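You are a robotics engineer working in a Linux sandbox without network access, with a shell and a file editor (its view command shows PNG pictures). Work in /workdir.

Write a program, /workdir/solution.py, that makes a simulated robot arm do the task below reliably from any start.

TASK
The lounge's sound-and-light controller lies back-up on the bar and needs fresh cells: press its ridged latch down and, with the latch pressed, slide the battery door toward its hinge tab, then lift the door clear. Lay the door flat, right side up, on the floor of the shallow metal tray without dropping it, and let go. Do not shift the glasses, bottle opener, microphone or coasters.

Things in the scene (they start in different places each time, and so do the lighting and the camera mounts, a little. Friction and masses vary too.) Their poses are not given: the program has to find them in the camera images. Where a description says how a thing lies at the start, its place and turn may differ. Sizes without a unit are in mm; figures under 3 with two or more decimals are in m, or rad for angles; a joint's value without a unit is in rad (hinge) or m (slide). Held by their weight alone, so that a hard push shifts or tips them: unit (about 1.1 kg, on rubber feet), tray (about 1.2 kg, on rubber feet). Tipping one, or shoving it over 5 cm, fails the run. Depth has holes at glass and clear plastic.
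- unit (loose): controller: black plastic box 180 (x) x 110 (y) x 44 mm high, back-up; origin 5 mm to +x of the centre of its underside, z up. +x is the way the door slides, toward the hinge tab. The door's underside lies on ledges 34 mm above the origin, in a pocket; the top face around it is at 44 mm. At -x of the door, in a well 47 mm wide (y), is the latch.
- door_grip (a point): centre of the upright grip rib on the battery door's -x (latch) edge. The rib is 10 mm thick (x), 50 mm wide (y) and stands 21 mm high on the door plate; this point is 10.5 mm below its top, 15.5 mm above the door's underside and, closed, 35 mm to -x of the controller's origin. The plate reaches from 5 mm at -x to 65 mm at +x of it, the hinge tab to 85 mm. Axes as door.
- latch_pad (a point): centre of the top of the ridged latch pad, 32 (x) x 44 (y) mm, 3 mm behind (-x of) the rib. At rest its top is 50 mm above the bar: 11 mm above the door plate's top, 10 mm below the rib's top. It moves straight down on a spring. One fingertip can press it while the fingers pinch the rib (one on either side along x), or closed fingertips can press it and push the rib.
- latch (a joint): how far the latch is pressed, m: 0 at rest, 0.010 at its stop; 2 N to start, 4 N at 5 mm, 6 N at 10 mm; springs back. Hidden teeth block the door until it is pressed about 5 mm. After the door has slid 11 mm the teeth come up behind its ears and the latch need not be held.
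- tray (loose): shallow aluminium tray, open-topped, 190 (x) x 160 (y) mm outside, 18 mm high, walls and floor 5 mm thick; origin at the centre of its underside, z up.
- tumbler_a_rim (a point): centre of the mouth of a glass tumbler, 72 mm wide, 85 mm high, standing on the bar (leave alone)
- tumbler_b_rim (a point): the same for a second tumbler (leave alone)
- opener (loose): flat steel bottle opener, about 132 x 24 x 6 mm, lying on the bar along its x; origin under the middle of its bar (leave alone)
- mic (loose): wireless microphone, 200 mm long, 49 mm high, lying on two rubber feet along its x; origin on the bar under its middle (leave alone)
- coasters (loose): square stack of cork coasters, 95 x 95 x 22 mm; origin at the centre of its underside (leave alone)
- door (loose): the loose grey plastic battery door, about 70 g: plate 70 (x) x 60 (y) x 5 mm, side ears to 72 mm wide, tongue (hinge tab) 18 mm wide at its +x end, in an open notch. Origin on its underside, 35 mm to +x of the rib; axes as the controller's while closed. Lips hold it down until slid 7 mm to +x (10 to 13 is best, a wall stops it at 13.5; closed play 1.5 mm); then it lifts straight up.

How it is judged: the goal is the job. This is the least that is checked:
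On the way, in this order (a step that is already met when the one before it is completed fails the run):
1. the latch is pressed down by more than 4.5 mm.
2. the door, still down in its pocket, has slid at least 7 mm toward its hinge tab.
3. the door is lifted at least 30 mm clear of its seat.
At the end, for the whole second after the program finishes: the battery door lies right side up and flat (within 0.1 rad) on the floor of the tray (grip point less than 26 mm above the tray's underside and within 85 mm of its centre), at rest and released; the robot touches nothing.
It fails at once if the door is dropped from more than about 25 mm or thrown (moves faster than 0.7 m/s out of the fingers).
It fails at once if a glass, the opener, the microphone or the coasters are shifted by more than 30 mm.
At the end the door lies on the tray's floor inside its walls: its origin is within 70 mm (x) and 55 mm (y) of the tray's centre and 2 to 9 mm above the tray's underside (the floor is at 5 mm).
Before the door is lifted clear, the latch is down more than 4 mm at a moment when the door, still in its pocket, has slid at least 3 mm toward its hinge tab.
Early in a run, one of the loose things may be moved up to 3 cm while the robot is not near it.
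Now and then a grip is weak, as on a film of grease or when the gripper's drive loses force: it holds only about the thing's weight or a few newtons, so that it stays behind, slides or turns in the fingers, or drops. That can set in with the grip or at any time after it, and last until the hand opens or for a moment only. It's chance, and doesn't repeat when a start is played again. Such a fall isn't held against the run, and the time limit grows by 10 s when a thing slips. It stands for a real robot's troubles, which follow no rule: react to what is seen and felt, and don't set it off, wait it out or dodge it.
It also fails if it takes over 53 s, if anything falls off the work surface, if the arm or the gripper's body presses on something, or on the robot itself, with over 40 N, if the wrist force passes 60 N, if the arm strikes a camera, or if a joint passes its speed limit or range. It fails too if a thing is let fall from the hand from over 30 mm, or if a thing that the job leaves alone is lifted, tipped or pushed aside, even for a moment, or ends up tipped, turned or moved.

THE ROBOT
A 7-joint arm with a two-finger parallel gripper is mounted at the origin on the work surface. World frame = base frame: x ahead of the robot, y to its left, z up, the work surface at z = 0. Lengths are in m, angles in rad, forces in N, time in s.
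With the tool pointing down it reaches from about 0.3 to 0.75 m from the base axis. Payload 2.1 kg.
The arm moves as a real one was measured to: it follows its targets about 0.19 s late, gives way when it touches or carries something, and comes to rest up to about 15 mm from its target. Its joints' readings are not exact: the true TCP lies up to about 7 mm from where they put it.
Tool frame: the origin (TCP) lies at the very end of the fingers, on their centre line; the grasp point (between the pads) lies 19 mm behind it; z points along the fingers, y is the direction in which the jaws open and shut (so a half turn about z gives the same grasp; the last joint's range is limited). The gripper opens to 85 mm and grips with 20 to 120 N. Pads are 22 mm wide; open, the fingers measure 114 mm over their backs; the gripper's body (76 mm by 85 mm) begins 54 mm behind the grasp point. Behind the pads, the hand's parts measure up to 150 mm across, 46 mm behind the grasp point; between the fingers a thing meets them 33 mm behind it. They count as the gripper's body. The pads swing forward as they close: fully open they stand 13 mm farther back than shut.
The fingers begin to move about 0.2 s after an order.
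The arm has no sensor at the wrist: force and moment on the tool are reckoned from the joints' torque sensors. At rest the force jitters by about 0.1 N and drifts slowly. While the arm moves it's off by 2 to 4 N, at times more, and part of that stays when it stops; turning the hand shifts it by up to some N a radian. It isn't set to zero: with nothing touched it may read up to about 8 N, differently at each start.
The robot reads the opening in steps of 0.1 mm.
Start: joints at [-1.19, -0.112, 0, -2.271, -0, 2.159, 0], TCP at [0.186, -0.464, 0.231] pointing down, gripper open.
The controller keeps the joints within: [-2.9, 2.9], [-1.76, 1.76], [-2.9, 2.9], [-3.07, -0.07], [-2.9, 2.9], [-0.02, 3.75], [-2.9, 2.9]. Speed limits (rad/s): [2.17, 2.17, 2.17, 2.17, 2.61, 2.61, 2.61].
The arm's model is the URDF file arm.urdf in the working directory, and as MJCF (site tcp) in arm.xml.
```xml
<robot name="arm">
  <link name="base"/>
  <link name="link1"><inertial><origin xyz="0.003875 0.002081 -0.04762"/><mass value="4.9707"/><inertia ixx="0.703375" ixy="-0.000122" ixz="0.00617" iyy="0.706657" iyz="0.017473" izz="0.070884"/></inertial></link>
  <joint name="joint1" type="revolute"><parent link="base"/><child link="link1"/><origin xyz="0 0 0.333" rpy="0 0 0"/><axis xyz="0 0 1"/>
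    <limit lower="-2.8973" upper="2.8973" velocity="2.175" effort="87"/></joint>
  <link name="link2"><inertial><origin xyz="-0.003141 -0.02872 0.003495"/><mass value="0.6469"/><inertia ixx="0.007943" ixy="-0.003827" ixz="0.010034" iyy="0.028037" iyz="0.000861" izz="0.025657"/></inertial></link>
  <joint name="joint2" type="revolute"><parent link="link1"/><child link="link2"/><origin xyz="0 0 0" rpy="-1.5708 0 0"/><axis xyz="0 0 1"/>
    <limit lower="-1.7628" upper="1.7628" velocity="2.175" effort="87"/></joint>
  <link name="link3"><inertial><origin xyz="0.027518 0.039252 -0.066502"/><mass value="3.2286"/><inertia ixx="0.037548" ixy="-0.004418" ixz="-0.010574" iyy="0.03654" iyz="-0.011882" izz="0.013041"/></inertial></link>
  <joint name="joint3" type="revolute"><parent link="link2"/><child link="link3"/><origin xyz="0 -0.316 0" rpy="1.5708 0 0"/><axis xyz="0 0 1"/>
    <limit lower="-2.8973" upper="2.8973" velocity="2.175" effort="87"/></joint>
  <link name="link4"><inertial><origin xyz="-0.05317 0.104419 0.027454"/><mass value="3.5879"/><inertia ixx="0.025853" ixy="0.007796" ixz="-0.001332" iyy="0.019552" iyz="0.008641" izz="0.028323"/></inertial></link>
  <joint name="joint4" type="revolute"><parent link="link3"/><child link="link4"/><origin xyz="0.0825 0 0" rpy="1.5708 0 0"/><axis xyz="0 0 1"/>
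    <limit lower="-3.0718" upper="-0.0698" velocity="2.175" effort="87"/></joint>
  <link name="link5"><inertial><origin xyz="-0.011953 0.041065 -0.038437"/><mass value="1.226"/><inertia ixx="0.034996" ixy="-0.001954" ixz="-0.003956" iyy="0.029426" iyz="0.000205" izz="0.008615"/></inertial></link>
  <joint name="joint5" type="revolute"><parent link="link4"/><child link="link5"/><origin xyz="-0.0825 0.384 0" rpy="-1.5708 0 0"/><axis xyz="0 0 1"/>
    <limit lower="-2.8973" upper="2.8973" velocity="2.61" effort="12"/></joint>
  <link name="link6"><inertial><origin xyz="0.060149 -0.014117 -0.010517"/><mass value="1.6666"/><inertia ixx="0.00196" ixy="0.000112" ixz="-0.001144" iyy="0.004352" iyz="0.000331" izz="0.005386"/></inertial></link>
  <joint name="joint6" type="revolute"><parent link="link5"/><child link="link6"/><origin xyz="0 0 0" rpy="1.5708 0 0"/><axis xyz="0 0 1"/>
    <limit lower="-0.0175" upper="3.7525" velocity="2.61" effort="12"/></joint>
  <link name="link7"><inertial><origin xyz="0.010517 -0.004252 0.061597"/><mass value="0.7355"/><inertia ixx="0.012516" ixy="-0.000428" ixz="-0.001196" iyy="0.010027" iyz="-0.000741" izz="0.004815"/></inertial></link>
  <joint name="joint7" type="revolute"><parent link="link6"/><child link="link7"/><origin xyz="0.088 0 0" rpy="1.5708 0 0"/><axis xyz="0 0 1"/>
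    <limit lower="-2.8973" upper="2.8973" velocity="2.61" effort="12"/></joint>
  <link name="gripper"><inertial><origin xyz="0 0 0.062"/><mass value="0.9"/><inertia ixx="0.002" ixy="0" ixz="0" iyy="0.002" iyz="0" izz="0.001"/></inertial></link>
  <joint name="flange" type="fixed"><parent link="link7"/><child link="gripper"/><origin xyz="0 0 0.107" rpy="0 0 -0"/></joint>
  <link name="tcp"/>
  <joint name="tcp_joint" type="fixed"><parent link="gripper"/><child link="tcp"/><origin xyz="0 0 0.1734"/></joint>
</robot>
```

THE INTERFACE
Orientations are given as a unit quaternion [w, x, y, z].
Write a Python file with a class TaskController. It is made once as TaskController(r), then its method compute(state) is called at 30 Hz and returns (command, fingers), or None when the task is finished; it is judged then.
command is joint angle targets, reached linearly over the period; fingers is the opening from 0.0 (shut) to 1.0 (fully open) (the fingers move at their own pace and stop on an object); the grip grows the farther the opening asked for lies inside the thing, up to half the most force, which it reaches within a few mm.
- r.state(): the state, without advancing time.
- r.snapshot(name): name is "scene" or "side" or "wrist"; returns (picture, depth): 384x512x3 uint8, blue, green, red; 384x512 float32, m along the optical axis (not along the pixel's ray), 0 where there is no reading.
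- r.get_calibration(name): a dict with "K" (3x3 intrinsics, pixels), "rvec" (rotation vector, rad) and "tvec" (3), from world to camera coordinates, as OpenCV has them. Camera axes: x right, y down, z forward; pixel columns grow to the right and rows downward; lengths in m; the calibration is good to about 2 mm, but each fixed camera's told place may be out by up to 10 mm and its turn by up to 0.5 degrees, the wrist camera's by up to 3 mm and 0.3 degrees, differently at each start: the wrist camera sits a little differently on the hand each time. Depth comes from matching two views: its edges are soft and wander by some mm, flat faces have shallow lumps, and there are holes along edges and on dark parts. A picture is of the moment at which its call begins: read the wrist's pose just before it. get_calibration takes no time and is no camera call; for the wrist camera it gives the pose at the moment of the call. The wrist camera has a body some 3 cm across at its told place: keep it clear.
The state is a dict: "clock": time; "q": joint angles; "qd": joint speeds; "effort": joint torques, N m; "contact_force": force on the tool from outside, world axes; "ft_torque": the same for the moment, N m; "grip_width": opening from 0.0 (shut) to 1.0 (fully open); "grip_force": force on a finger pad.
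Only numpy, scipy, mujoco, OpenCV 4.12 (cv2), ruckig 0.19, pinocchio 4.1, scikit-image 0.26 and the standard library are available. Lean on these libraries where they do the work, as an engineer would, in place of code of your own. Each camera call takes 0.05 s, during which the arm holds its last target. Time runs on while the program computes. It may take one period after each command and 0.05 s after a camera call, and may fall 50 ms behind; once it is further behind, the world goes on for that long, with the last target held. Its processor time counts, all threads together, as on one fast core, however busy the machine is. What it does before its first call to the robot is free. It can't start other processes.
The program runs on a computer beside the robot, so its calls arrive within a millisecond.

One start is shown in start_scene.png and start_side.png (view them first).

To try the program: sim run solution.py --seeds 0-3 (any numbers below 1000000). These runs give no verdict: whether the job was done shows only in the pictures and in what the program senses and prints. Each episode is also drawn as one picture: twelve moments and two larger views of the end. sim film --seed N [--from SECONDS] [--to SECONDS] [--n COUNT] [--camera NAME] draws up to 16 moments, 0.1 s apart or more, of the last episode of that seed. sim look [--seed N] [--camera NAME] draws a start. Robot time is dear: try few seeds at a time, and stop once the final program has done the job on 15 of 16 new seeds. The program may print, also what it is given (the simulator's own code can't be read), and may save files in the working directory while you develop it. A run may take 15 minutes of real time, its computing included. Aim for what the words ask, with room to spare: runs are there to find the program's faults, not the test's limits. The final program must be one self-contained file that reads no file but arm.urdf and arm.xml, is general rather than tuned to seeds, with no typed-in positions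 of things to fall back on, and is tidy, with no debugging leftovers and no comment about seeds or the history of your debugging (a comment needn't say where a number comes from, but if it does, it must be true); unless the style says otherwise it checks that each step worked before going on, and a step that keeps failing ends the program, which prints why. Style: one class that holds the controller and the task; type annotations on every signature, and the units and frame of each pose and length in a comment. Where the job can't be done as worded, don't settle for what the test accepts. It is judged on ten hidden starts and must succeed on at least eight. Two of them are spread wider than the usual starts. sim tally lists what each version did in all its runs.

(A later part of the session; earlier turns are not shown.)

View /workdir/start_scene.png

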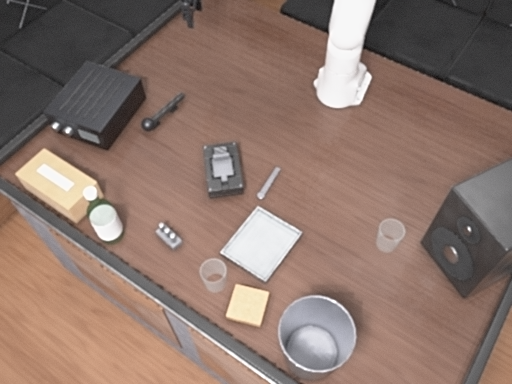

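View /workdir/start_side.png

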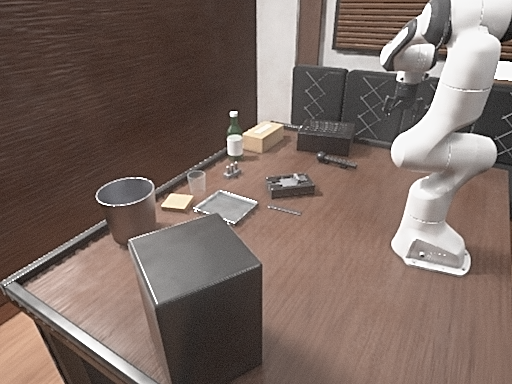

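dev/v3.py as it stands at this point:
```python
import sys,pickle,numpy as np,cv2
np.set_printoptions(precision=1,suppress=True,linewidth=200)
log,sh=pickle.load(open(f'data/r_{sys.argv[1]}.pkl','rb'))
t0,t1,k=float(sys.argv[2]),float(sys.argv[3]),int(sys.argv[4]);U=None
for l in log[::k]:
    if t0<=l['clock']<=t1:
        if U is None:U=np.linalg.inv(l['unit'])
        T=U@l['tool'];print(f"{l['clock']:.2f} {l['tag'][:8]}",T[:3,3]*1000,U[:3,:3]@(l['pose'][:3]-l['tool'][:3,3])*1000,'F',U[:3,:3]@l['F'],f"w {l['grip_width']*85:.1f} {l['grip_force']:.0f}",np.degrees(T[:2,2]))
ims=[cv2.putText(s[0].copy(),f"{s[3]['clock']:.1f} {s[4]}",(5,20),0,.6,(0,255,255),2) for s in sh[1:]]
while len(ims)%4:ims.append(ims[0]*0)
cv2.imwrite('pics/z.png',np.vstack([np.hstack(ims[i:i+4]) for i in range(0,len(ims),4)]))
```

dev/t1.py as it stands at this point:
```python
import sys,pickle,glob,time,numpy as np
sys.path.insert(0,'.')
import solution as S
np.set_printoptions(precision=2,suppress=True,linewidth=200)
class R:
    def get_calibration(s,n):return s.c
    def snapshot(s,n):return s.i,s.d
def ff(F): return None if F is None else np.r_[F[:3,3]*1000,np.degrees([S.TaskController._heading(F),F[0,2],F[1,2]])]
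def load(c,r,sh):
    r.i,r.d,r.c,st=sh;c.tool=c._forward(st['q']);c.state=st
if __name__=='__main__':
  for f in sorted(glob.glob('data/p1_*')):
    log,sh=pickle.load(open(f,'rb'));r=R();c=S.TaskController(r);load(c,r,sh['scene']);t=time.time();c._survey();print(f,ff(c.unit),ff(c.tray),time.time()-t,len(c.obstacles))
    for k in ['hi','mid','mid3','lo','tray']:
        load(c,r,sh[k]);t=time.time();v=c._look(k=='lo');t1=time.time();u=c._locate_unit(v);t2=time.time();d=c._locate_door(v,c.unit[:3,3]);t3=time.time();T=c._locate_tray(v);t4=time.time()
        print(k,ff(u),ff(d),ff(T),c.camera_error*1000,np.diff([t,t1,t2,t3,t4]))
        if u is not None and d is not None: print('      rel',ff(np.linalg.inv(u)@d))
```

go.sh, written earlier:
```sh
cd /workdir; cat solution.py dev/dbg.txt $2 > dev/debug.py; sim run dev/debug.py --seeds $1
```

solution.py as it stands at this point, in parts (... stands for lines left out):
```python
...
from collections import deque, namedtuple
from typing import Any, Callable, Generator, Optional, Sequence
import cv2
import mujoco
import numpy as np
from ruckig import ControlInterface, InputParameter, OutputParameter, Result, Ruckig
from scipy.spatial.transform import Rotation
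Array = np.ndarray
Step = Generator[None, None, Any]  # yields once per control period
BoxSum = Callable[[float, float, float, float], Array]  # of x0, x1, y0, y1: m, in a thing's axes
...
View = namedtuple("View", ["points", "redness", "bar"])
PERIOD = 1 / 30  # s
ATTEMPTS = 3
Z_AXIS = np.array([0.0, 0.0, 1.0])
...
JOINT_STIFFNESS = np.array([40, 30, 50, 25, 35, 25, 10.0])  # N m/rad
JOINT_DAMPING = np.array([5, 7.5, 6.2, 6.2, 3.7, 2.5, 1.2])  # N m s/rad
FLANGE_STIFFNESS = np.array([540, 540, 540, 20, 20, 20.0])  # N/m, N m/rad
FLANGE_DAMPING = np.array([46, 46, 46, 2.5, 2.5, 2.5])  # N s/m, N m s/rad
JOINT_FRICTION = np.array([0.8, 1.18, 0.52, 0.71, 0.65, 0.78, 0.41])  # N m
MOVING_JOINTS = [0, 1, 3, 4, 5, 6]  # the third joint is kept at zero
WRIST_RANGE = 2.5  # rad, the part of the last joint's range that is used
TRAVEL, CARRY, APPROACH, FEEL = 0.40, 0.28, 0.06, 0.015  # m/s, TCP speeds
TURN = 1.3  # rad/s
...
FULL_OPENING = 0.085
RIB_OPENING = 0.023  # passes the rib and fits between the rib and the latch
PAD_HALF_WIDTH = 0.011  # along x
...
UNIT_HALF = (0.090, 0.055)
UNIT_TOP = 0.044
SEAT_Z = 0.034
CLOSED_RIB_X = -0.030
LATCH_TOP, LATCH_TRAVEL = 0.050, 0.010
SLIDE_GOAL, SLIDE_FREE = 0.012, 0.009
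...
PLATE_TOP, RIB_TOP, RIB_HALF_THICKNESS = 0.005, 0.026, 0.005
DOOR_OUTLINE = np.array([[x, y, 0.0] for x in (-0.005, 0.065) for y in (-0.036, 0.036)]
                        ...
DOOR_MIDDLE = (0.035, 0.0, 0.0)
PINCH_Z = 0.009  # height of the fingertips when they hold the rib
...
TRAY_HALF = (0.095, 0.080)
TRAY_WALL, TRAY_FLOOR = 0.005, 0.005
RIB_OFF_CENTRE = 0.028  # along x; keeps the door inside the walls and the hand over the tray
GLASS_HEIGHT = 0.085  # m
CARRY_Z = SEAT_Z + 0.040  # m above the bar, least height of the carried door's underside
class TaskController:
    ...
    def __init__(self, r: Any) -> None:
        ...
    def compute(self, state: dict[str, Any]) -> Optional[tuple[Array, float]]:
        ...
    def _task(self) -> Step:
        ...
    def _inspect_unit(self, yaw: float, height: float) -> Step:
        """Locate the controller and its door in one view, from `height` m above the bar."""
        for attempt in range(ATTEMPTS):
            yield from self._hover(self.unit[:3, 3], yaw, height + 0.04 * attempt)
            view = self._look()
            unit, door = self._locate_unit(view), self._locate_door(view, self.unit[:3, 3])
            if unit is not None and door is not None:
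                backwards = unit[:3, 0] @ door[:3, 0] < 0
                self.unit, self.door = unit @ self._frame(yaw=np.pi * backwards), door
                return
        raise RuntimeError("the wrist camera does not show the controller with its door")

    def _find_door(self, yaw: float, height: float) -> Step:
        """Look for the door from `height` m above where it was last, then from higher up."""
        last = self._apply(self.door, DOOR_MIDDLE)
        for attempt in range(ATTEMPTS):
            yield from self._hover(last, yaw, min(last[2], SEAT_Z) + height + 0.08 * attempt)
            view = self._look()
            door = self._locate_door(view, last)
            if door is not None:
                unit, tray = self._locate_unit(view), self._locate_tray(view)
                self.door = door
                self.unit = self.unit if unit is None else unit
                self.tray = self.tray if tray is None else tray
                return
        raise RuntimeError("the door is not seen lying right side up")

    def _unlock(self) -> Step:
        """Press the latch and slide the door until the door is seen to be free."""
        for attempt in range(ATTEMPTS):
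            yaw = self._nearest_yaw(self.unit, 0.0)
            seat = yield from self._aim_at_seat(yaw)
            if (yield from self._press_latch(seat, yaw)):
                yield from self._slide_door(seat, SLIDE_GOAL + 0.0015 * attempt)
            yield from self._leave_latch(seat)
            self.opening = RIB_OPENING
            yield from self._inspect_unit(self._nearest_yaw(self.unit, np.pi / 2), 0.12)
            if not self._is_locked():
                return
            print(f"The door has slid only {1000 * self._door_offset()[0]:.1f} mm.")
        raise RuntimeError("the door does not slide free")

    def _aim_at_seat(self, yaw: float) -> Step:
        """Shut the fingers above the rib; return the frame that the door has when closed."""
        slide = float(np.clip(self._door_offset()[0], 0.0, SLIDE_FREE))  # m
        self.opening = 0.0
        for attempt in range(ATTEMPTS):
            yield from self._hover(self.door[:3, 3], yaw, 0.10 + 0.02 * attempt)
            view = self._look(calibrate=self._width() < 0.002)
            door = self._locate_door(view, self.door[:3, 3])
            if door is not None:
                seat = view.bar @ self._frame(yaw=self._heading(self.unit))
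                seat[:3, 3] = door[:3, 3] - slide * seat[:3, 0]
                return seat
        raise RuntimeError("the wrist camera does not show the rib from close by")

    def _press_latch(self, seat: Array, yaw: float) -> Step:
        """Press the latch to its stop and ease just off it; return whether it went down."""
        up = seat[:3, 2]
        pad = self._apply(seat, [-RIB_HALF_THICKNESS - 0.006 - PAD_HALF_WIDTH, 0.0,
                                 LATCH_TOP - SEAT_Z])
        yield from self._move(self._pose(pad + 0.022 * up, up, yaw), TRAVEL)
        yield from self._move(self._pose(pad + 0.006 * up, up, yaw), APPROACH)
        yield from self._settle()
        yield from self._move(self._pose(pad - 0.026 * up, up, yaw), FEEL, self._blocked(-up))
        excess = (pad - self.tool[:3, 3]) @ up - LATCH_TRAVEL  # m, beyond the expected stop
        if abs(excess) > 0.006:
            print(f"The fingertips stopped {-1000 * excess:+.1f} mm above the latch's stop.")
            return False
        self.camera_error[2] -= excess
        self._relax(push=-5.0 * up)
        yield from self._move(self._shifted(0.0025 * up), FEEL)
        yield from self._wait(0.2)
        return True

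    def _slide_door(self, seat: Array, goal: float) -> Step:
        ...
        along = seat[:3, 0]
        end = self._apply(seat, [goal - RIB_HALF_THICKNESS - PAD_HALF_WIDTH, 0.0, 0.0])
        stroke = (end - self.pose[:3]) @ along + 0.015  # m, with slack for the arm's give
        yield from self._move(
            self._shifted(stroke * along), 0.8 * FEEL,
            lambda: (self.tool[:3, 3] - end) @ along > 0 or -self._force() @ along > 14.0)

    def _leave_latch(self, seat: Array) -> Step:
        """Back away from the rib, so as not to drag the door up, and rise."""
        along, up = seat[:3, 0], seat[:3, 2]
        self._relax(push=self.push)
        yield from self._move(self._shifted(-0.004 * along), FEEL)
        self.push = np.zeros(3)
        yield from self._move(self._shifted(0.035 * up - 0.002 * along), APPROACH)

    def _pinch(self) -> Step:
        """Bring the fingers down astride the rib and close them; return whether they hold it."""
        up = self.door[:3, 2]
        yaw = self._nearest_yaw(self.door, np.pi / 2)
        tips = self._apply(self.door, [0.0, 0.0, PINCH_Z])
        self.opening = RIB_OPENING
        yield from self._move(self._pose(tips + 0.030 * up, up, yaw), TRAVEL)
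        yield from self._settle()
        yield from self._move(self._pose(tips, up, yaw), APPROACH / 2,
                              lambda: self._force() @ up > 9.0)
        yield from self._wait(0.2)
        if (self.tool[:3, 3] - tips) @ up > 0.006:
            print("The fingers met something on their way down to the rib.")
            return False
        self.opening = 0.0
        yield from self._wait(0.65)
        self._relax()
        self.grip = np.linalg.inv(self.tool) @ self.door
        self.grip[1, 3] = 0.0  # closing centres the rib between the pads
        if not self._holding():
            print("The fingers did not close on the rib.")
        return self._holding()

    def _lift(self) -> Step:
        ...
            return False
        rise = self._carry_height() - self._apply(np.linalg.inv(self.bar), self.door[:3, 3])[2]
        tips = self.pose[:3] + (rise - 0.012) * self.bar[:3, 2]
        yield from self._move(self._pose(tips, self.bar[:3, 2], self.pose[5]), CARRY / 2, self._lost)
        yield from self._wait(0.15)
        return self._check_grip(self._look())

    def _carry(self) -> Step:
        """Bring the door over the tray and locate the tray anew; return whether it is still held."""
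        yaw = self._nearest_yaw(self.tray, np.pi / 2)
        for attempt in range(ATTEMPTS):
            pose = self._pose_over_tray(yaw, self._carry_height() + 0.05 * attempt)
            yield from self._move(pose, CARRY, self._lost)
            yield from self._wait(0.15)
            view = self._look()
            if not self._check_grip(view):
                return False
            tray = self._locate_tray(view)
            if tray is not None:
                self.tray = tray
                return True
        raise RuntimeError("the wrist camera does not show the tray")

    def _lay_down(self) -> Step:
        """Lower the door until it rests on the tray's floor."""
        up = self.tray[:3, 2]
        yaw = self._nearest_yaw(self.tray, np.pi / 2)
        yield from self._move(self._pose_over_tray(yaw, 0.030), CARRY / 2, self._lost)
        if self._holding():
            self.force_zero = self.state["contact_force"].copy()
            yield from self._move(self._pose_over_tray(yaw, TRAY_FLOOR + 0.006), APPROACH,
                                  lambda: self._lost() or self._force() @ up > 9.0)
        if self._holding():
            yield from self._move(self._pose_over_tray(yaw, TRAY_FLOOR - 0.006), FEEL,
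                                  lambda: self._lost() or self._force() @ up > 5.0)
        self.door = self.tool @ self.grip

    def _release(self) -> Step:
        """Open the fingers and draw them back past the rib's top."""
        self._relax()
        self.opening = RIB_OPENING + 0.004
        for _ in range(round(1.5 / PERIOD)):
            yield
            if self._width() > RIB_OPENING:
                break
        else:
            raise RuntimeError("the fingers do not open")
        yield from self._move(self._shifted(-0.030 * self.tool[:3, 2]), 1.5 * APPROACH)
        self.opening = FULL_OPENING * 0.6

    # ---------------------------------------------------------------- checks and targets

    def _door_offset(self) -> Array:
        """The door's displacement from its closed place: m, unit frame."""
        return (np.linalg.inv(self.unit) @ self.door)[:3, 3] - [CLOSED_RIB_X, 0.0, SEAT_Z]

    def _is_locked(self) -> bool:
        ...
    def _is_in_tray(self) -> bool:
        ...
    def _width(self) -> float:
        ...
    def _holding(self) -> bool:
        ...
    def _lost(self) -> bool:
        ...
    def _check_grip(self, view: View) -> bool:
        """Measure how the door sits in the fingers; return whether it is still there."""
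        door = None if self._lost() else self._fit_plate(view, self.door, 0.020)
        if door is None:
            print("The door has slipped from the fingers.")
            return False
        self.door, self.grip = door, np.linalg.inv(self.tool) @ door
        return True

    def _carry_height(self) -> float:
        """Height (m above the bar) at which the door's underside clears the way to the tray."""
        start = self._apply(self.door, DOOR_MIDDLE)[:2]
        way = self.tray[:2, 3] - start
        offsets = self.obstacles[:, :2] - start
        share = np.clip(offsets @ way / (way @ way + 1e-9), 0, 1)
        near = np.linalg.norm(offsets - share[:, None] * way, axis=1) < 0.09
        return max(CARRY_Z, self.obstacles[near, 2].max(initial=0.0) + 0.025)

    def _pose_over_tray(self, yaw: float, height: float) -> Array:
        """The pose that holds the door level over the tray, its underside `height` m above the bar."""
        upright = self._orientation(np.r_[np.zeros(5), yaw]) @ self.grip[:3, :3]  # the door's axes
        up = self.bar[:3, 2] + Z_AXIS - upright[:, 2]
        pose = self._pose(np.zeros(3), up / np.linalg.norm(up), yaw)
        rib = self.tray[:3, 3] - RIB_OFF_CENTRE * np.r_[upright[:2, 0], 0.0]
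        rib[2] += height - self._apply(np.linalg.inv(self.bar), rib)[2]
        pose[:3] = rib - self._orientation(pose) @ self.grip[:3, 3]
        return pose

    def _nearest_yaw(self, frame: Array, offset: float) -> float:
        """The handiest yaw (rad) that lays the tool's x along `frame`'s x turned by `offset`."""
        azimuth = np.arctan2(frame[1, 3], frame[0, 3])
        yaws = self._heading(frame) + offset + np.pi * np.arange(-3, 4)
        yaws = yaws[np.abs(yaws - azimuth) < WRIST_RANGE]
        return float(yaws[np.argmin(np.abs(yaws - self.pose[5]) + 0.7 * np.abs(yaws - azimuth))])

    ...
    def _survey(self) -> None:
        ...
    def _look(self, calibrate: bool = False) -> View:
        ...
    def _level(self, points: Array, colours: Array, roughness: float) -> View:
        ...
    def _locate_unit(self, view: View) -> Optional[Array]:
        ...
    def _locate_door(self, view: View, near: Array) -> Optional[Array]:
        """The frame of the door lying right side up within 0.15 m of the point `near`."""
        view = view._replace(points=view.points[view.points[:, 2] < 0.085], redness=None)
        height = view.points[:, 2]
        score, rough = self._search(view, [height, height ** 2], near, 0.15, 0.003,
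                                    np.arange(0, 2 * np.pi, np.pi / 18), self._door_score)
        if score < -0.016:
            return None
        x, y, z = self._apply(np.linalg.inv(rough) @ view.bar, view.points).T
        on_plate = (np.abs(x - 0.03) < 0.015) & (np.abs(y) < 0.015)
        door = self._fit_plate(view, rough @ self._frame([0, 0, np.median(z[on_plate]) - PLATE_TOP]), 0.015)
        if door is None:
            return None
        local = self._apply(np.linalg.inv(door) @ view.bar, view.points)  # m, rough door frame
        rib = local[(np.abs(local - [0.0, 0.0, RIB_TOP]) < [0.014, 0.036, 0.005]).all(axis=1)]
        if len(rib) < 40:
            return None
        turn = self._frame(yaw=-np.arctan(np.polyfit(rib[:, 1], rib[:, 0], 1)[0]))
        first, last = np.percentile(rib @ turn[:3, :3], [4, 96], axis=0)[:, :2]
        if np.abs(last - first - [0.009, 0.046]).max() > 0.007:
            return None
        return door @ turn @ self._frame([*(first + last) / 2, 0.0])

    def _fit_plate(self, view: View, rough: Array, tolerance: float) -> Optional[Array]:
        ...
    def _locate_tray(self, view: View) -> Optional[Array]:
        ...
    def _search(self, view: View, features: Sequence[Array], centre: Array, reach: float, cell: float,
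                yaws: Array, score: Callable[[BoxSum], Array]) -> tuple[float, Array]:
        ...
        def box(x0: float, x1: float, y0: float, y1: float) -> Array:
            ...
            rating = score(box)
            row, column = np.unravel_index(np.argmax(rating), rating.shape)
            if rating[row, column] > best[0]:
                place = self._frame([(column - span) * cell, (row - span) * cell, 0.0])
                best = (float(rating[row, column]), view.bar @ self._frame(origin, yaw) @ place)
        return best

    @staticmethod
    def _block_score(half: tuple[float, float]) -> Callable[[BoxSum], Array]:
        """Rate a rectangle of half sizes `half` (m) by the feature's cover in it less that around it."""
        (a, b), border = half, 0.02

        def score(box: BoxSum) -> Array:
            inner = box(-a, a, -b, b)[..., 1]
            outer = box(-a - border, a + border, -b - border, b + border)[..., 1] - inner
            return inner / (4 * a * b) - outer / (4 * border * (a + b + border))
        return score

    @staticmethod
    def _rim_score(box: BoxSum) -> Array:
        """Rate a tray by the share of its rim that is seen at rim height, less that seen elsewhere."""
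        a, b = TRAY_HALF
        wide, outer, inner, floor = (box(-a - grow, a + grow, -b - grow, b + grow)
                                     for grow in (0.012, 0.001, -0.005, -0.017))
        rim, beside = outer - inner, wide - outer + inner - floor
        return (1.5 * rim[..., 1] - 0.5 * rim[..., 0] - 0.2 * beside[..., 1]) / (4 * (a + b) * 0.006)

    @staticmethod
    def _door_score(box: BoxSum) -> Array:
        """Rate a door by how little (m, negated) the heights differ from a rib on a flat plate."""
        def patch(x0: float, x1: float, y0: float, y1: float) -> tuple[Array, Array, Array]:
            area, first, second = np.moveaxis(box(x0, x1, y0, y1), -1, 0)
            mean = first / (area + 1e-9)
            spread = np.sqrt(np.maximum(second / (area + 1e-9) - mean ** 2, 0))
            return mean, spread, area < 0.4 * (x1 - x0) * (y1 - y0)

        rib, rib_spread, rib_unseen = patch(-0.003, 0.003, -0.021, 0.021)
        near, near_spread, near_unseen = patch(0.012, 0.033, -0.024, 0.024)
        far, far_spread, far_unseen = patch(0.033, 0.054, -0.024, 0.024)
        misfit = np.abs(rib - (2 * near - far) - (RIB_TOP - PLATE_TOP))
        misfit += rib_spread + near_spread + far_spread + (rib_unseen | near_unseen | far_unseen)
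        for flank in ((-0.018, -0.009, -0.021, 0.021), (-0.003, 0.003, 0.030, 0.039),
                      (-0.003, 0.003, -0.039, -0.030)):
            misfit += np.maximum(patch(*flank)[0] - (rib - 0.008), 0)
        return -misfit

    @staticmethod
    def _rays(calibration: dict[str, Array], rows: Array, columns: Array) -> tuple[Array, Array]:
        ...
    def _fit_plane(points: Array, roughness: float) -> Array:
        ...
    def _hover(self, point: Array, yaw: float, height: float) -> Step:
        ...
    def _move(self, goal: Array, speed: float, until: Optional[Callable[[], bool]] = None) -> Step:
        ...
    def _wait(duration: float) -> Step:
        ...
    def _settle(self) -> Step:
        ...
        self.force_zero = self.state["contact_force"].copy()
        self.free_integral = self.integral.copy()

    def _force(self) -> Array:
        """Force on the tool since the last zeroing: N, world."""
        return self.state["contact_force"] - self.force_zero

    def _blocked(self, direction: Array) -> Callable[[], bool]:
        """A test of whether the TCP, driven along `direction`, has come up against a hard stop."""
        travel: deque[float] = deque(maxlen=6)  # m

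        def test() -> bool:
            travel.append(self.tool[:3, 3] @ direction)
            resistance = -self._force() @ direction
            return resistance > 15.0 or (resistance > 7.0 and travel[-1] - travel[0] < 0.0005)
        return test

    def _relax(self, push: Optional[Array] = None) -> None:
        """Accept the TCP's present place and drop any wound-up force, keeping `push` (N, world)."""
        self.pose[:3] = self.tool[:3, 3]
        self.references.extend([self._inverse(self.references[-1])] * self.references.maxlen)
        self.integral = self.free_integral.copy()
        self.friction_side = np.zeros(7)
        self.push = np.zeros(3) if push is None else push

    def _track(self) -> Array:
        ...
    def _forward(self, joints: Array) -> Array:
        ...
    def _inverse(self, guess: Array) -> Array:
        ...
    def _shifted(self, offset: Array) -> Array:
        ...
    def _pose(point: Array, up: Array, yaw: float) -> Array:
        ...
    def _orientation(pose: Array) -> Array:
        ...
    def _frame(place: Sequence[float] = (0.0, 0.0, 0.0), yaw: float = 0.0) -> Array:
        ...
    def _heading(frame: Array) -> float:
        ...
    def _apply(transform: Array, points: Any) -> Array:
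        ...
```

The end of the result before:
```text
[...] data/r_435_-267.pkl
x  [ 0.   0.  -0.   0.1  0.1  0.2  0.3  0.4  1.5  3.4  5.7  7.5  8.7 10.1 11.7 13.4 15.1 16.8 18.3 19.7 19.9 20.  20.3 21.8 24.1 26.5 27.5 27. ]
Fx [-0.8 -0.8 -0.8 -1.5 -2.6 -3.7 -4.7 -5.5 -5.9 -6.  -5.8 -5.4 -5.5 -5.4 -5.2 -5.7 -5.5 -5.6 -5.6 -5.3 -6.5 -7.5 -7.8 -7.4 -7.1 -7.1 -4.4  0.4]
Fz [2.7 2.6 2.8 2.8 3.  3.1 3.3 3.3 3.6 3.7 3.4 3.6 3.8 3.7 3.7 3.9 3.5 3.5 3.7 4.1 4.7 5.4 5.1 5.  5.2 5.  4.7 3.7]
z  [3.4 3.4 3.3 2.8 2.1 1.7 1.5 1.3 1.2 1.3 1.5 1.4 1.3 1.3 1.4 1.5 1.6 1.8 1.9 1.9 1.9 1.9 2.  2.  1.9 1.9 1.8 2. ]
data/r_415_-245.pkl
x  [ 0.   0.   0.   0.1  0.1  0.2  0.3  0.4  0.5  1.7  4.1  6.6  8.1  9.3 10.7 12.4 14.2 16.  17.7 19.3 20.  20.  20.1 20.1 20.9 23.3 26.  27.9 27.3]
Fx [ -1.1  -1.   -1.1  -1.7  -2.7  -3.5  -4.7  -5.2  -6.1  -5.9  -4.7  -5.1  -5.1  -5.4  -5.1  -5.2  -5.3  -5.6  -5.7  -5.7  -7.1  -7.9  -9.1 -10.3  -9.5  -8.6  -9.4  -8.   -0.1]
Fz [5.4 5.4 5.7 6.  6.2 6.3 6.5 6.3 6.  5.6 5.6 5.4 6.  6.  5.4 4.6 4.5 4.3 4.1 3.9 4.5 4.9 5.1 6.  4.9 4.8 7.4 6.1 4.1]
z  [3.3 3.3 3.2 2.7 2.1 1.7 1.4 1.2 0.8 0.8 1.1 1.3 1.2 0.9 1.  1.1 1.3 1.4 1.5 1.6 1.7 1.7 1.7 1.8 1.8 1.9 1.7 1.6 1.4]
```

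```bash
cd /workdir; python dev/v3.py 435_-267 15.9 17.8 2; echo; python dev/v3.py 541_-242 21.2 23.2 2; sim film --seed 3 --from 21.6 --to 23.4 --n 6 --camera wrist
```

View /workdir/pics/film_15_5.png

```text
15.96 _pinch [-17.    0.2  43.8] [ 0.1 -0.1 -0.5] F [-2.1  0.1  2.4] w 23.1 1 [0.  0.1]
16.02 _pinch [-17.1   0.2  43.8] [ 0.1 -0.1 -0.5] F [-3.5 -0.1  2.5] w 19.5 1 [0.  0.1]
16.09 _pinch [-17.1   0.1  43.5] [ 0.2  0.  -0.3] F [-2.8 -0.2  4.2] w 9.8 3 [0.  0.1]
16.16 _pinch [-16.8   0.   43.7] [-0.1  0.1 -0.4] F [-2.9 -0.2  5.5] w 8.4 61 [0.1 0.1]
16.23 _pinch [-16.8   0.   43.7] [-0.1  0.1 -0.4] F [-2.2 -0.3  3.2] w 8.4 61 [0.1 0.1]
16.29 _pinch [-16.8   0.   43.7] [-0.1  0.1 -0.4] F [-2.2 -0.2  3.1] w 8.4 61 [0.1 0.1]
16.36 _pinch [-16.8   0.   43.7] [-0.1  0.1 -0.4] F [-1.1 -0.3 -0.1] w 9.3 28 [0.1 0.1]
16.43 _pinch [-16.9   0.   43.4] [-0.   0.1 -0.2] F [-1.  -0.3  0.4] w 9.8 4 [0.1 0.1]
16.49 _lift [-17.    0.1  43.2] [ 0.1 -0.   0.4] F [-0.9 -0.3  0.2] w 10.0 2 [0.  0.1]
16.56 _lift [-17.1   0.1  43. ] [ 0.2 -0.   2. ] F [-1.1 -0.3 -0.3] w 10.0 2 [0.  0.1]
16.62 _lift [-17.    0.1  43.2] [ 0.1 -0.   3.8] F [-1.4 -0.  -0.4] w 10.0 2 [0.  0.1]
16.69 _lift [-17.    0.   44.3] [0.  0.  4.7] F [-1.4  0.1 -0.2] w 10.0 2 [0.  0.1]
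16.76 _lift [-16.9  -0.1  46.2] [0.  0.1 4.8] F [-1.4 -1.   0.6] w 10.0 2 [0.  0.1]
16.82 _lift [-16.9  -0.1  48.3] [-0.   0.2  4.7] F [-2.  -1.4  1. ] w 10.0 1 [0.  0.1]
16.89 _lift [-16.9  -0.2  50.6] [-0.   0.3  4.1] F [-1.8 -1.1  1.1] w 10.0 1 [0.  0.1]
16.96 _lift [-16.9  -0.3  53. ] [-0.1  0.4  2.3] F [-1.7 -0.7  1. ] w 10.0 2 [0.  0.1]
17.02 _lift [-16.7  -0.4  55. ] [-0.2  0.5  0.3] F [-1.8 -1.1  1.5] w 9.8 2 [0.1 0.1]
17.09 _lift [-16.6  -0.5  56. ] [-0.4  0.5  0.2] F [-2.2 -1.2  0.9] w 9.8 2 [0.1 0.1]
17.16 _lift [-16.6  -0.5  56.2] [-0.4  0.5  3. ] F [-1.9 -1.2  0.7] w 9.8 2 [0.1 0.1]
17.23 _lift [-16.6  -0.5  56.8] [-0.4  0.6  7.8] F [-1.6 -0.7 -0.2] w 9.8 2 [0.1 0.1]
17.29 _lift [-16.8  -0.6  59.1] [-0.1  0.6 12. ] F [-1.6 -0.6 -0.3] w 9.8 2 [0.  0.1]
17.36 _lift [-17.3  -0.5  63.4] [ 0.4  0.6 13.7] F [-1.8  0.   0.1] w 6.1 0 [-0.1  0.1]
17.43 _lift [-17.9  -0.5  69.2] [ 0.9  0.5 12.1] F [-1.9 -0.5  0.3] w 0.1 0 [-0.1  0. ]
17.49 _lift [-18.   -0.4  75.2] [1.1 0.4 7.6] F [-1.7 -0.3 -0.3] w 0.0 0 [-0.2  0. ]
17.56 _lift [-17.4  -0.4  80.4] [0.5 0.5 2.6] F [-0.8 -0.7  0.2] w 0.0 0 [-0.1 -0. ]
17.62 _lift [-16.6  -0.5  83.6] [-0.4  0.5 -0.6] F [-1.3 -0.2 -0.1] w 0.0 0 [ 0.1 -0. ]
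17.69 _lift [-16.1  -0.5  85.1] [-0.9  0.5 -2.1] F [-1.4 -0.1 -0.6] w 0.0 0 [ 0.2 -0.1]

21.25 _lay_dow [ 45.1 426.3  50.6] [ 1.8  0.5 -0.5] F [ 1.  -1.3 -0. ] w 8.4 62 [0.5 0.1]
21.32 _lay_dow [ 46.2 425.4  48.5] [0.7 1.5 1.3] F [0.3 0.1 0.2] w 8.4 62 [0.5 0.1]
21.38 _lay_dow [ 46.7 424.9  48. ] [0.2 2.  0.2] F [ 0.3 -0.3  0.2] w 8.4 62 [0.5 0.1]
21.45 _lay_dow [ 47.1 425.1  48.2] [-0.2  1.9 -3.5] F [ 0.5 -0.2  0.7] w 8.4 62 [0.5 0.2]
21.52 _lay_dow [ 47.6 425.8  47.7] [-0.7  1.3 -7. ] F [0.9 0.  1.1] w 8.4 62 [0.6 0.2]
21.58 _lay_dow [ 47.9 426.6  45.9] [-1.   0.6 -9.2] F [ 0.2 -0.   0.7] w 8.4 62 [0.7 0.2]
21.65 _lay_dow [ 47.9 427.1  43. ] [-1.   0.1 -9.9] F [0.4 0.1 0.5] w 8.4 62 [0.7 0.3]
21.72 _lay_dow [ 47.7 427.3  39.4] [-0.8 -0.  -8. ] F [ 0.9 -0.1  1.2] w 8.4 62 [0.7 0.3]
21.78 _lay_dow [ 47.3 427.4  35.3] [-0.4 -0.1 -4.2] F [0.9 0.4 0.5] w 8.4 62 [0.7 0.3]
21.85 _lay_dow [ 46.7 427.4  32.2] [ 0.2 -0.1 -1.1] F [1.3 1.  0.8] w 8.4 62 [0.6 0.3]
21.92 _lay_dow [ 46.3 427.4  30.3] [ 0.7 -0.1  0.1] F [1.  0.7 0.7] w 8.4 62 [0.5 0.3]
21.98 _lay_dow [ 46.2 427.4  29.3] [ 0.8 -0.1  0.2] F [0.9 0.7 0.7] w 9.7 13 [0.5 0.3]
22.05 _lay_dow [ 46.4 427.5  28.7] [ 0.6 -0.1 -0.2] F [0.9 0.9 1.1] w 9.8 7 [0.5 0.3]
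22.12 _lay_dow [ 47.5 427.7  29.4] [-0.6 -0.3 -1.9] F [1.  0.7 0.2] w 8.1 62 [0.7 0.3]
22.18 _lay_dow [ 47.9 427.7  29.5] [-0.9 -0.3 -3. ] F [0.9 0.6 0.4] w 8.1 62 [0.7 0.3]
22.25 _lay_dow [ 47.7 427.6  29. ] [-0.7 -0.2 -3.5] F [0.8 0.7 0.4] w 8.1 62 [0.7 0.3]
22.32 _lay_dow [ 47.8 427.6  28.8] [-0.8 -0.1 -4.3] F [0.  0.7 4.4] w 8.1 63 [0.7 0.3]
22.38 _lay_dow [ 47.9 427.6  28.8] [-0.9 -0.1 -5.3] F [0.1 0.7 4.3] w 8.1 63 [0.7 0.3]
22.45 _lay_dow [ 48.1 427.6  28.7] [-1.1 -0.2 -6.1] F [-0.3  0.7  5.7] w 8.1 63 [0.7 0.3]
22.52 _lay_dow [ 48.3 427.7  28.7] [-1.3 -0.2 -6.1] F [-0.4  0.5  6.8] w 8.1 63 [0.8 0.3]
22.58 _release [ 48.4 427.7  28.7] [-0. -0. -0.] F [-0.4  0.5  6.2] w 8.1 63 [0.8 0.3]
22.65 _release [ 48.4 427.7  28.8] [-0.1 -0.  -0. ] F [-0.5  0.5  5.8] w 8.1 63 [0.8 0.3]
22.72 _release [ 48.5 427.7  28.8] [-0.1  0.  -0.1] F [1.  1.2 2.5] w 8.1 62 [0.8 0.3]
22.78 _release [ 48.  427.5  28.8] [ 0.3  0.2 -0. ] F [1.  1.  1.1] w 11.7 0 [0.7 0.3]
22.85 _release [ 47.5 427.2  28.7] [0.8 0.5 0.1] F [0.9 1.3 1.2] w 21.3 0 [0.6 0.2]
22.92 _release [ 47.6 427.   28.7] [0.8 0.7 0.2] F [1.1 1.3 1.2] w 26.9 0 [0.5 0.2]
22.98 _release [ 47.8 426.9  28.9] [0.5 0.7 1.8] F [1.4 1.1 1.2] w 27.0 0 [0.6 0.2]
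23.05 _release [ 48.1 427.   29.1] [0.2 0.7 5.8] F [1.5 1.1 1.1] w 27.0 0 [0.6 0.2]
23.12 _release [ 48.3 427.   30.1] [-0.   0.7 10.5] F [1.2 1.2 0.1] w 27.0 0 [0.6 0.2]
23.18 _release [ 48.2 426.8  33.3] [ 0.   0.8 13.4] F [1.3 1.6 0.3] w 27.0 0 [0.5 0.2]
picture: /workdir/pics/part_1_3.png
```

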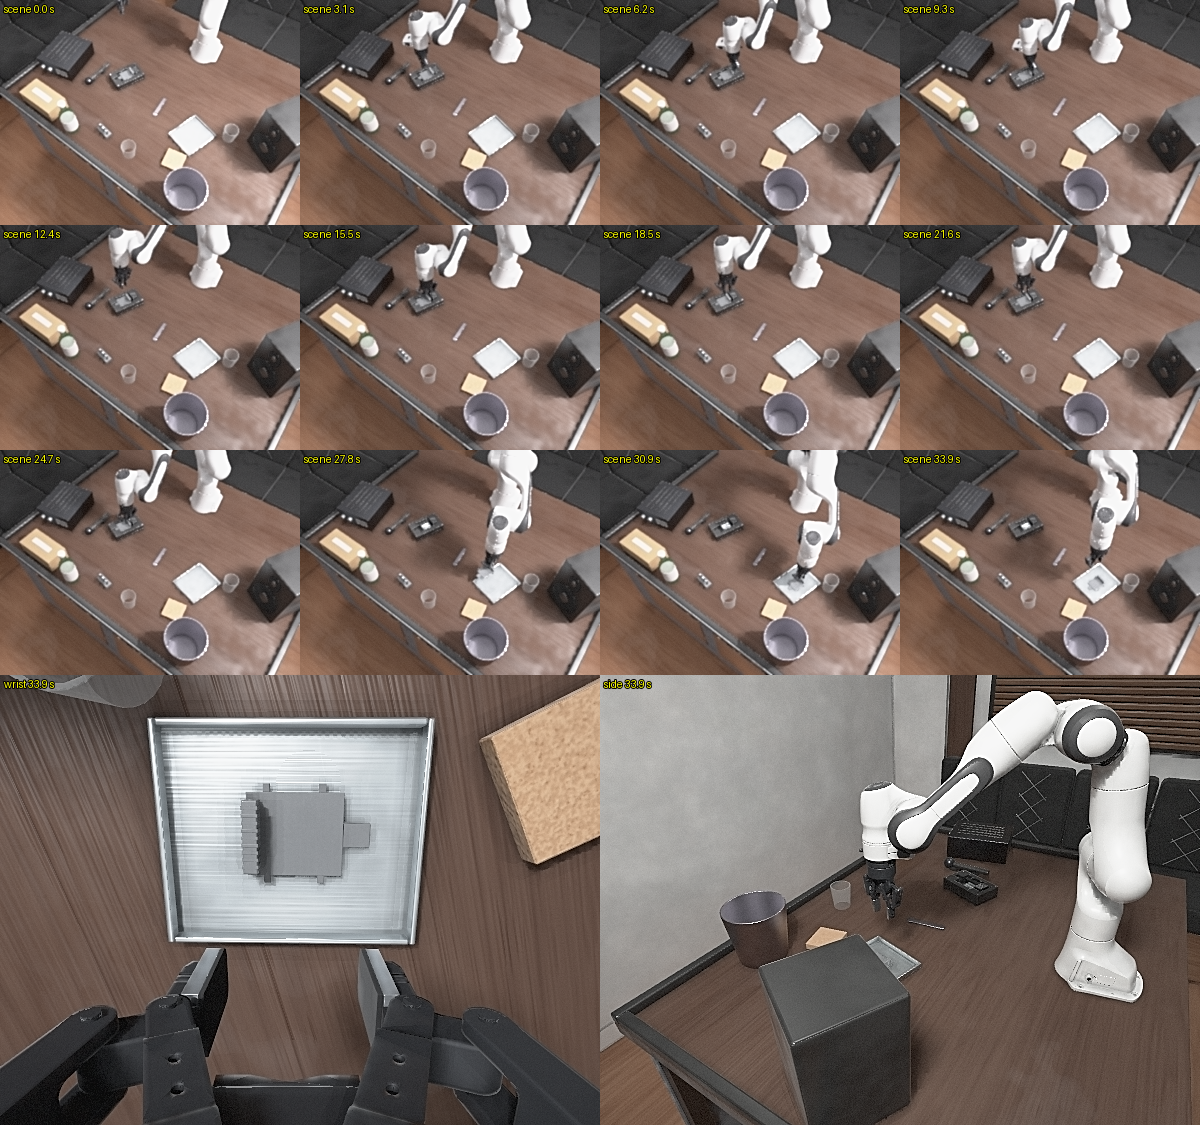

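```bash
cd /workdir; python - <<'E'
s=open('solution.py').read()
def rep(a,b):
    global s
    assert s.count(a)==1,a
    s=s.replace(a,b)
def between(a,b,new):
    global s
    i=s.index(a);j=s.index(b,i);s=s[:i]+new+s[j:]
rep("""            print(f"The door has slid only {1000 * self._door_offset()[0]:.1f} mm.")
""","""            print(f"The door has slid only {1000 * self._door_offset()[0]:.1f} mm.")
            if np.linalg.norm(self.unit[:2, 3] - start) > 0.028:
                raise RuntimeError("the controller slides over the bar instead of the door")
""")
rep("""        for attempt in range(ATTEMPTS):
            yaw = self._nearest_yaw(self.unit, 0.0)
""","""        start = self.unit[:2, 3]  # m
        for attempt in range(ATTEMPTS):
            yaw = self._nearest_yaw(self.unit, 0.0)
""")
between("        yield from self._move(\n            self._shifted(stroke","    def _leave_latch",'''        at_wall = self._blocked(along, 2.0, 4)

        def done() -> bool:
            left = (end - self.tool[:3, 3]) @ along  # m
            return (at_wall() and left < 0.003) or left < 0 or -self._force() @ along > 14.0
        yield from self._move(self._shifted(stroke * along), 0.8 * FEEL, done)

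''')
rep("FEEL, self._blocked(-up))","FEEL, self._blocked(-up, 7.0))")
between("    def _blocked","    def _relax",'''    def _blocked(self, direction: Array, force: float, periods: int = 6) -> Callable[[], bool]:
        """A test of whether the TCP has stalled for `periods` against `force` N along `direction`."""
        travel: deque[float] = deque(maxlen=periods)  # m

        def test() -> bool:
            travel.append(self.tool[:3, 3] @ direction)
            resistance = -self._force() @ direction
            stalled = len(travel) == periods and travel[-1] - travel[0] < 0.0001 * periods
            return resistance > force + 8.0 or (resistance > force and stalled)
        return test

''')
between("        self.opening = 0.0\n        yield from self._wait(0.65)","    def _carry(",'''        for _ in range(ATTEMPTS):
            self.opening = 0.0
            yield from self._wait(0.6)
            self._relax()
            if not self._holding():
                print("The fingers did not close on the rib.")
                return False
            if not self._weak():
                self.grip = np.linalg.inv(self.tool) @ self.door
                self.grip[1, 3] = 0.0  # closing centres the rib between the pads
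                return True
            print("The grip is weak; gripping again.")
            yield from self._open()
        return False

    def _lift(self) -> Step:
        """Lift the door clear, or put it back if it is not firmly held; return whether it is up."""
        start, up = self.pose.copy(), self.door[:3, 2]
        firm_z = self.grip[2, 3]  # m, tool frame, of the door's underside
        top = self._pose(start[:3], self.bar[:3, 2], start[5])
        rise = self._carry_height() - self._apply(np.linalg.inv(self.bar), self.door[:3, 3])[2]
        top[:3] += rise * self.bar[:3, 2]
        stopped = yield from self._move(self._shifted(0.012 * up), APPROACH / 2,
                                        lambda: self._weak() or self._force() @ up < -9.0)
        if not stopped:
            stopped = yield from self._move(top, CARRY / 2, self._weak)
        if not stopped:
            yield from self._wait(0.15)
            seen = self._measure_grip(self._look())
            if seen and not self._weak() and self.grip[2, 3] - firm_z < 0.004:
                return True
        print("The door is caught or slipping; putting it back.")
        yield from self._move(start, APPROACH, lambda: self._lost() or self._force() @ up > 5.0)
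        return False

''')
rep("""            if not self._check_grip(view):
                return False
""","""            if self._lost():
                print("The door has slipped from the fingers.")
                return False
            self._measure_grip(view)
""")
between("    def _lay_down","    # ---------------------------------------------------------------- checks",'''    def _lay_down(self) -> Step:
        """Lower the door until it is felt to rest on the tray's floor."""
        up = self.tray[:3, 2]
        yaw = self._nearest_yaw(self.tray, np.pi / 2)
        yield from self._move(self._pose_over_tray(yaw, 0.030), CARRY / 2, self._lost)
        self.force_zero = self.state["contact_force"].copy()
        landed = self._blocked(-up, 3.0, 4)
        for height, speed in ((TRAY_FLOOR + 0.006, APPROACH), (TRAY_FLOOR - 0.010, FEEL)):
            if (yield from self._move(self._pose_over_tray(yaw, height), speed,
                                      lambda: self._lost() or landed())):
                return

    def _open(self) -> Step:
        """Open the fingers just clear of the rib."""
        self.opening = RIB_OPENING
        for _ in range(round(1.5 / PERIOD)):
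            yield
            if self._width() > RIB_OPENING - 0.003:
                return
        raise RuntimeError("the fingers do not open")

    def _release(self) -> Step:
        """Let go and draw the fingers back past the rib's top."""
        self._relax()
        yield from self._open()
        yield from self._move(self._shifted(-0.030 * self.tool[:3, 2]), 1.5 * APPROACH)

''')
between("    def _lost","    def _carry_height",'''    def _weak(self) -> bool:
        """Whether the pads press far less than a firm grip does."""
        return self.state["grip_force"] < 15.0

    def _lost(self) -> bool:
        """Whether the door has left the fingers; keeps the door's frame up to date until it has."""
        if self._holding():
            self.door = self.tool @ self.grip
        return not self._holding()

    def _measure_grip(self, view: View) -> bool:
        """Measure how the door sits in the fingers; return whether it is seen there."""
        door = None if self._lost() else self._fit_plate(view, self.door, 0.020)
        if door is not None:
            self.door, self.grip = door, np.linalg.inv(self.tool) @ door
        return door is not None

''')
between("        \"\"\"The pose that holds the door level","    def _nearest_yaw",'''        """The pose that holds the door level, its underside `height` m above the tray's."""
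        hanging = self._orientation(np.r_[np.zeros(5), yaw]) @ self.grip[:3, :3]  # door's axes
        up = self.bar[:3, 2] + np.clip(Z_AXIS - hanging[:, 2], -0.15, 0.15)
        pose = self._pose(np.zeros(3), up, yaw)
        side = np.sign(hanging[:, 0] @ self.tray[:3, 0])
        rib = self._apply(self.tray, [-side * RIB_OFF_CENTRE, 0.0, height])
        pose[:3] = rib - self._orientation(pose) @ self.grip[:3, 3]
        return pose

''')
between("        if score < -0.016:","        if door is None:\n            return None\n        local",'''        if score < -0.016:
            return None
        x, y, z = self._apply(np.linalg.inv(rough) @ view.bar, view.points).T  # m
        rib_top = self._apply(rough, [0.0, 0.0, np.median(z[(np.abs(x) < 0.004) & (np.abs(y) < 0.02)])])
        on_plate = (np.abs(x - 0.028) < 0.015) & (np.abs(y) < 0.018)
        rough = rough @ self._fit_plane(np.column_stack([x, y, z])[on_plate], 0.0015)
        rough[:3, 3] = rib_top - RIB_TOP * rough[:3, 2]
        door = self._fit_plate(view, rough, 0.008)
''')
between("    @staticmethod\n    def _door_score","    @staticmethod\n    def _rays",'''    @staticmethod
    def _door_score(box: BoxSum) -> Array:
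        """Rate a door by how little (m, negated) the heights differ from a rib on a sloping plate."""
        def patch(x0: float, x1: float, y0: float, y1: float) -> tuple[Array, Array, Array]:
            area, first, second = np.moveaxis(box(x0, x1, y0, y1), -1, 0)
            mean = first / (area + 1e-9)
            return mean, second / (area + 1e-9) - mean ** 2, area < 0.3 * (x1 - x0) * (y1 - y0)

        rib, rib_variance, rib_unseen = patch(-0.003, 0.003, -0.021, 0.021)
        plate, plate_variance, plate_unseen = patch(0.012, 0.048, -0.021, 0.021)
        far, _, far_unseen = patch(0.030, 0.048, -0.021, 0.021)
        left, _, left_unseen = patch(0.012, 0.048, 0.0, 0.021)
        slope_x, slope_y = (far - plate) / 0.009, (left - plate) / 0.0105
        rib_variance -= (0.042 * slope_y) ** 2 / 12
        plate_variance -= ((0.036 * slope_x) ** 2 + (0.042 * slope_y) ** 2) / 12
        step = (RIB_TOP - PLATE_TOP) * np.sqrt(1 + slope_x ** 2 + slope_y ** 2)
        misfit = np.abs(rib - (plate - 0.030 * slope_x) - step)
        misfit += np.sqrt(np.abs(rib_variance)) + 2 * np.sqrt(np.abs(plate_variance))
        for x0, x1, y0, y1 in ((-0.018, -0.009, -0.021, 0.021), (-0.003, 0.003, 0.030, 0.039),
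                               (-0.003, 0.003, -0.039, -0.030)):
            ceiling = rib + np.maximum(slope_y * (y0 + y1) / 2, 0) - 0.008
            misfit += np.maximum(patch(x0, x1, y0, y1)[0] - ceiling, 0)
        return -misfit - (rib_unseen | plate_unseen | far_unseen | left_unseen)

''')
open('solution.py','w').write(s)
E
cat > dev/t3.py <<'E'
from t1 import *
for f in sorted(glob.glob(sys.argv[1])):
    log,sh=pickle.load(open(f,'rb'));r=R();c=S.TaskController(r);print(f)
    def se(*a):
        o=S.TaskController._search(c,*a);print('  ',round(o[0],4),end=' ');return o
    c._search=se
    for s in sh[1:]:
        if s[4] in('_lift','_carry'):continue
        l=[l for l in log if l['clock']>s[3]['clock']+.01][:1] or log[-1:]
        load(c,r,s[:4]);v=c._look();d=c._locate_door(v,l[0]['door'][:3,3]);print(round(s[3]['clock'],1),s[4],ff(d),None if d is None else ff(np.linalg.inv(l[0]['door'])@d))
E
python dev/t3.py 'data/r_4*'
cat > dev/drop.txt <<'E'

_D={'541_-242':.035,'584_99':.075,'435_-267':.25,'474_234':-.085,'415_-245':.06,'511_172':.17}
_c=TaskController.compute
def _compute(s,st):
    o=_c(s,st);k=_D.get(s.id,.1)
    if o is not None and s.tag=='_carry' and not hasattr(s,'t0'):
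        m=s._apply(s.door,DOOR_MIDDLE)[:2]
        if (k>0 and np.linalg.norm(m-s.unit[:2,3])>k) or (k<0 and np.linalg.norm(m-s.tray[:2,3])<-k+.05): s.t0=st['clock']
    if o is not None and 0<=st['clock']-getattr(s,'t0',1e9)<.45: return o[0],.0101/.085
    return o
TaskController.compute=_compute
E
bash dev/go.sh 3-4 dev/drop.txt
```

```text
data/r_415_-245.pkl
   -0.0062 1.8 _inspect_unit [ 405.56 -247.89   37.63  -29.62   -0.15    1.35] [ 0.05  0.06 -0.06 -0.   -0.12 -0.14]
   -0.0092 3.1 _aim_at_seat [ 406.89 -243.41   37.36  -27.51   -0.35    1.17] [-1.01  4.61 -0.23  2.1  -0.21 -0.39]
   -0.004 13.3 _inspect_unit [ 421.47 -252.7    37.3   -28.51    0.55    1.14] [-0.93 -1.86  0.9   0.1   0.12  0.02]
   -0.0039 24.7 _find_door [453.5  189.41   7.95  11.51  -0.94   0.84] [-0.86 -2.03  0.78 -0.12 -0.09  0.11]
data/r_435_-267.pkl
   -0.0058 1.9 _inspect_unit [ 409.44 -254.49   36.35  -22.85    0.58    1.18] [ 0.08 -0.02 -0.03 -0.21 -0.04  0.02]
   -0.0102 3.2 _aim_at_seat [ 411.48 -249.14   35.8   -21.3    -0.37    0.64] [-0.1   5.72 -0.45  1.32 -0.7  -0.84]
   -0.0027 13.1 _inspect_unit [ 430.98 -258.48   35.4   -21.75   -0.03    1.07] [ 0.67  0.37 -0.64 -0.    0.01  0.05]
   -0.0033 19.9 _find_door [ 429.74 -260.54   35.65  -22.14   -0.05    1.16] [ 0.62  0.42 -0.61 -0.09  0.05 -0.05]
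   -0.0034 21.0 _find_door [ 430.17 -258.73   35.37  -21.6    -0.01    1.12] [ 0.66  0.4  -0.62  0.    0.04 -0.01]
   -0.0038 32.5 _find_door [489.89 275.81   7.03 -16.16  -0.76   0.21] [ 0.66  0.39 -0.62  0.    0.01  0.01]
data/r_474_234.pkl
   -0.0041 2.9 _inspect_unit [454.09 238.58  39.27 -12.73  -1.17   1.12] [ 0.   -0.01  0.   -0.   -0.01  0.02]
   -0.0098 4.2 _aim_at_seat [451.15 242.77  39.   -12.36  -1.22   0.46] [-3.79  3.43 -0.13  0.38  0.09 -0.63]
   -0.0036 14.3 _inspect_unit [472.48 239.14  39.85 -11.79  -1.49   0.39] [-1.02  1.78  2.07  0.   -0.07 -0.1 ]
   -0.0044 24.7 _find_door [585.55 -61.29  12.28  -4.84  -0.03   0.95] [-1.26  1.72  2.31  0.15  0.3  -0.04]
seed 3: ran (25.88 s, 0.13 s of it while the program computed)
  peaks (forces smoothed over 0.04 s; joint_speed as a share of its limit): {'wrist_N': 13.01, 'joint_speed': 0.49}
  printed:
    id 541_-242 [ 541.3 -242.3    0.     5.     0.     0. ] [522.3 183.9   0.  170.    0.    0. ]
    2.1 _inspect_unit  unit [ 542.6 -249.3    5.7    8.8   -0.2    1.4] off [0.  0.9 0.7] [0.788, -0.005]
    3.4 _aim_at_seat  cam [1.3 0.  0. ] [-0.006]
    7.8 _press_latch True cam [ 1.3  0.  -2.6] F [0.2 0.7 5.3] 
    9.8 _slide_door   F [-4.7 -0.7  4.9] 
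    11.0 _leave_latch   
    13.0 _inspect_unit  unit [ 540.9 -246.1    1.8    9.6    0.     1.3] off [13.2  0.2  0.2] [0.707, -0.003]
    16.7 _pinch True  grip [ -0.2   0.    9.9 -89.9   0.1  -0.1] w 8.4 f 62 
    17.9 _lift True  grip [ -0.3   0.    9.3 -89.9   0.6  -0.2] w 8.4 f 62 
    20.2 _carry True door in tray [ 61.7   1.7  71.3 179.9  -0.8  -0.8] tray [555.3 181.2   3.2 170.   -0.8   0.7] grip [ -0.3   0.    9.3 -89.9   0.4  -0.5] w 8.4 f 61 [0.433]
    22.3 _lay_down   F [-1.  -0.6  4.9] [ 28.   -0.1   4.7 179.9   0.    0. ] 
    23.2 _release   
    24.5 _find_door  door in tray [ 24.9  -3.5   5.4 179.6  -0.2  -0. ] tray [554.2 175.2   2.1 170.   -0.7   1. ] [-0.003, 0.0, 0.652]
    The door lies in the tray after 24.5 s.
seed 4: ran (25.31 s, 0.12 s of it while the program computed)
  peaks (forces smoothed over 0.04 s; joint_speed as a share of its limit): {'wrist_N': 12.1, 'joint_speed': 0.52}
  printed:
    id 584_99 [584.9  99.    0.  135.    0.    0. ] [ 612.7 -253.4    0.   170.     0.     0. ]
    2.7 _inspect_unit  unit [591.1  91.2   4.1 -42.8  -0.8   1.2] off [-0.1  0.4 -0.1] [0.793, -0.006]
    4.0 _aim_at_seat  cam [ 0.9 -0.   0. ] [-0.008]
    8.1 _press_latch True cam [ 0.9 -0.   1. ] F [ 0.5 -0.1  4.1] 
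    10.1 _slide_door   F [-4.3  3.7  5.1] 
    11.3 _leave_latch   
    13.4 _inspect_unit  unit [590.5  95.6   4.7 -41.9  -0.9   0.8] off [13.9 -0.2 -0.3] [0.709, -0.003]
    16.3 _pinch True  grip [-0.6  0.   8.7 90.1 -0.  -0.1] w 8.4 f 62 
    17.6 _lift True  grip [-0.5 -0.   8.8 90.1 -0.4  0.2] w 8.4 f 62 
    19.5 _carry True door in tray [  55.2   -0.1   69.5 -180.     0.5    0.3] tray [ 638.8 -261.     4.9  170.    -0.2    1. ] grip [-0.5 -0.   8.9 90.1 -0.3  0.3] w 8.4 f 61 [0.464]
    21.7 _lay_down   F [-2.4  1.3  5.8] [ 27.3   0.    4.6 179.9   0.1   0. ] 
    22.7 _release   
    23.9 _find_door  door in tray [ 26.4  -3.2   5.5 178.5  -0.6   0.2] tray [ 637.7 -266.8    6.2  170.    -0.2    1.2] [-0.005, 0.005, 0.632]
    The door lies in the tray after 23.9 s.
seed 3 drawn, picture: /workdir/pics/film_17_3.png
seed 4 drawn, picture: /workdir/pics/film_17_4.png
2 run
```

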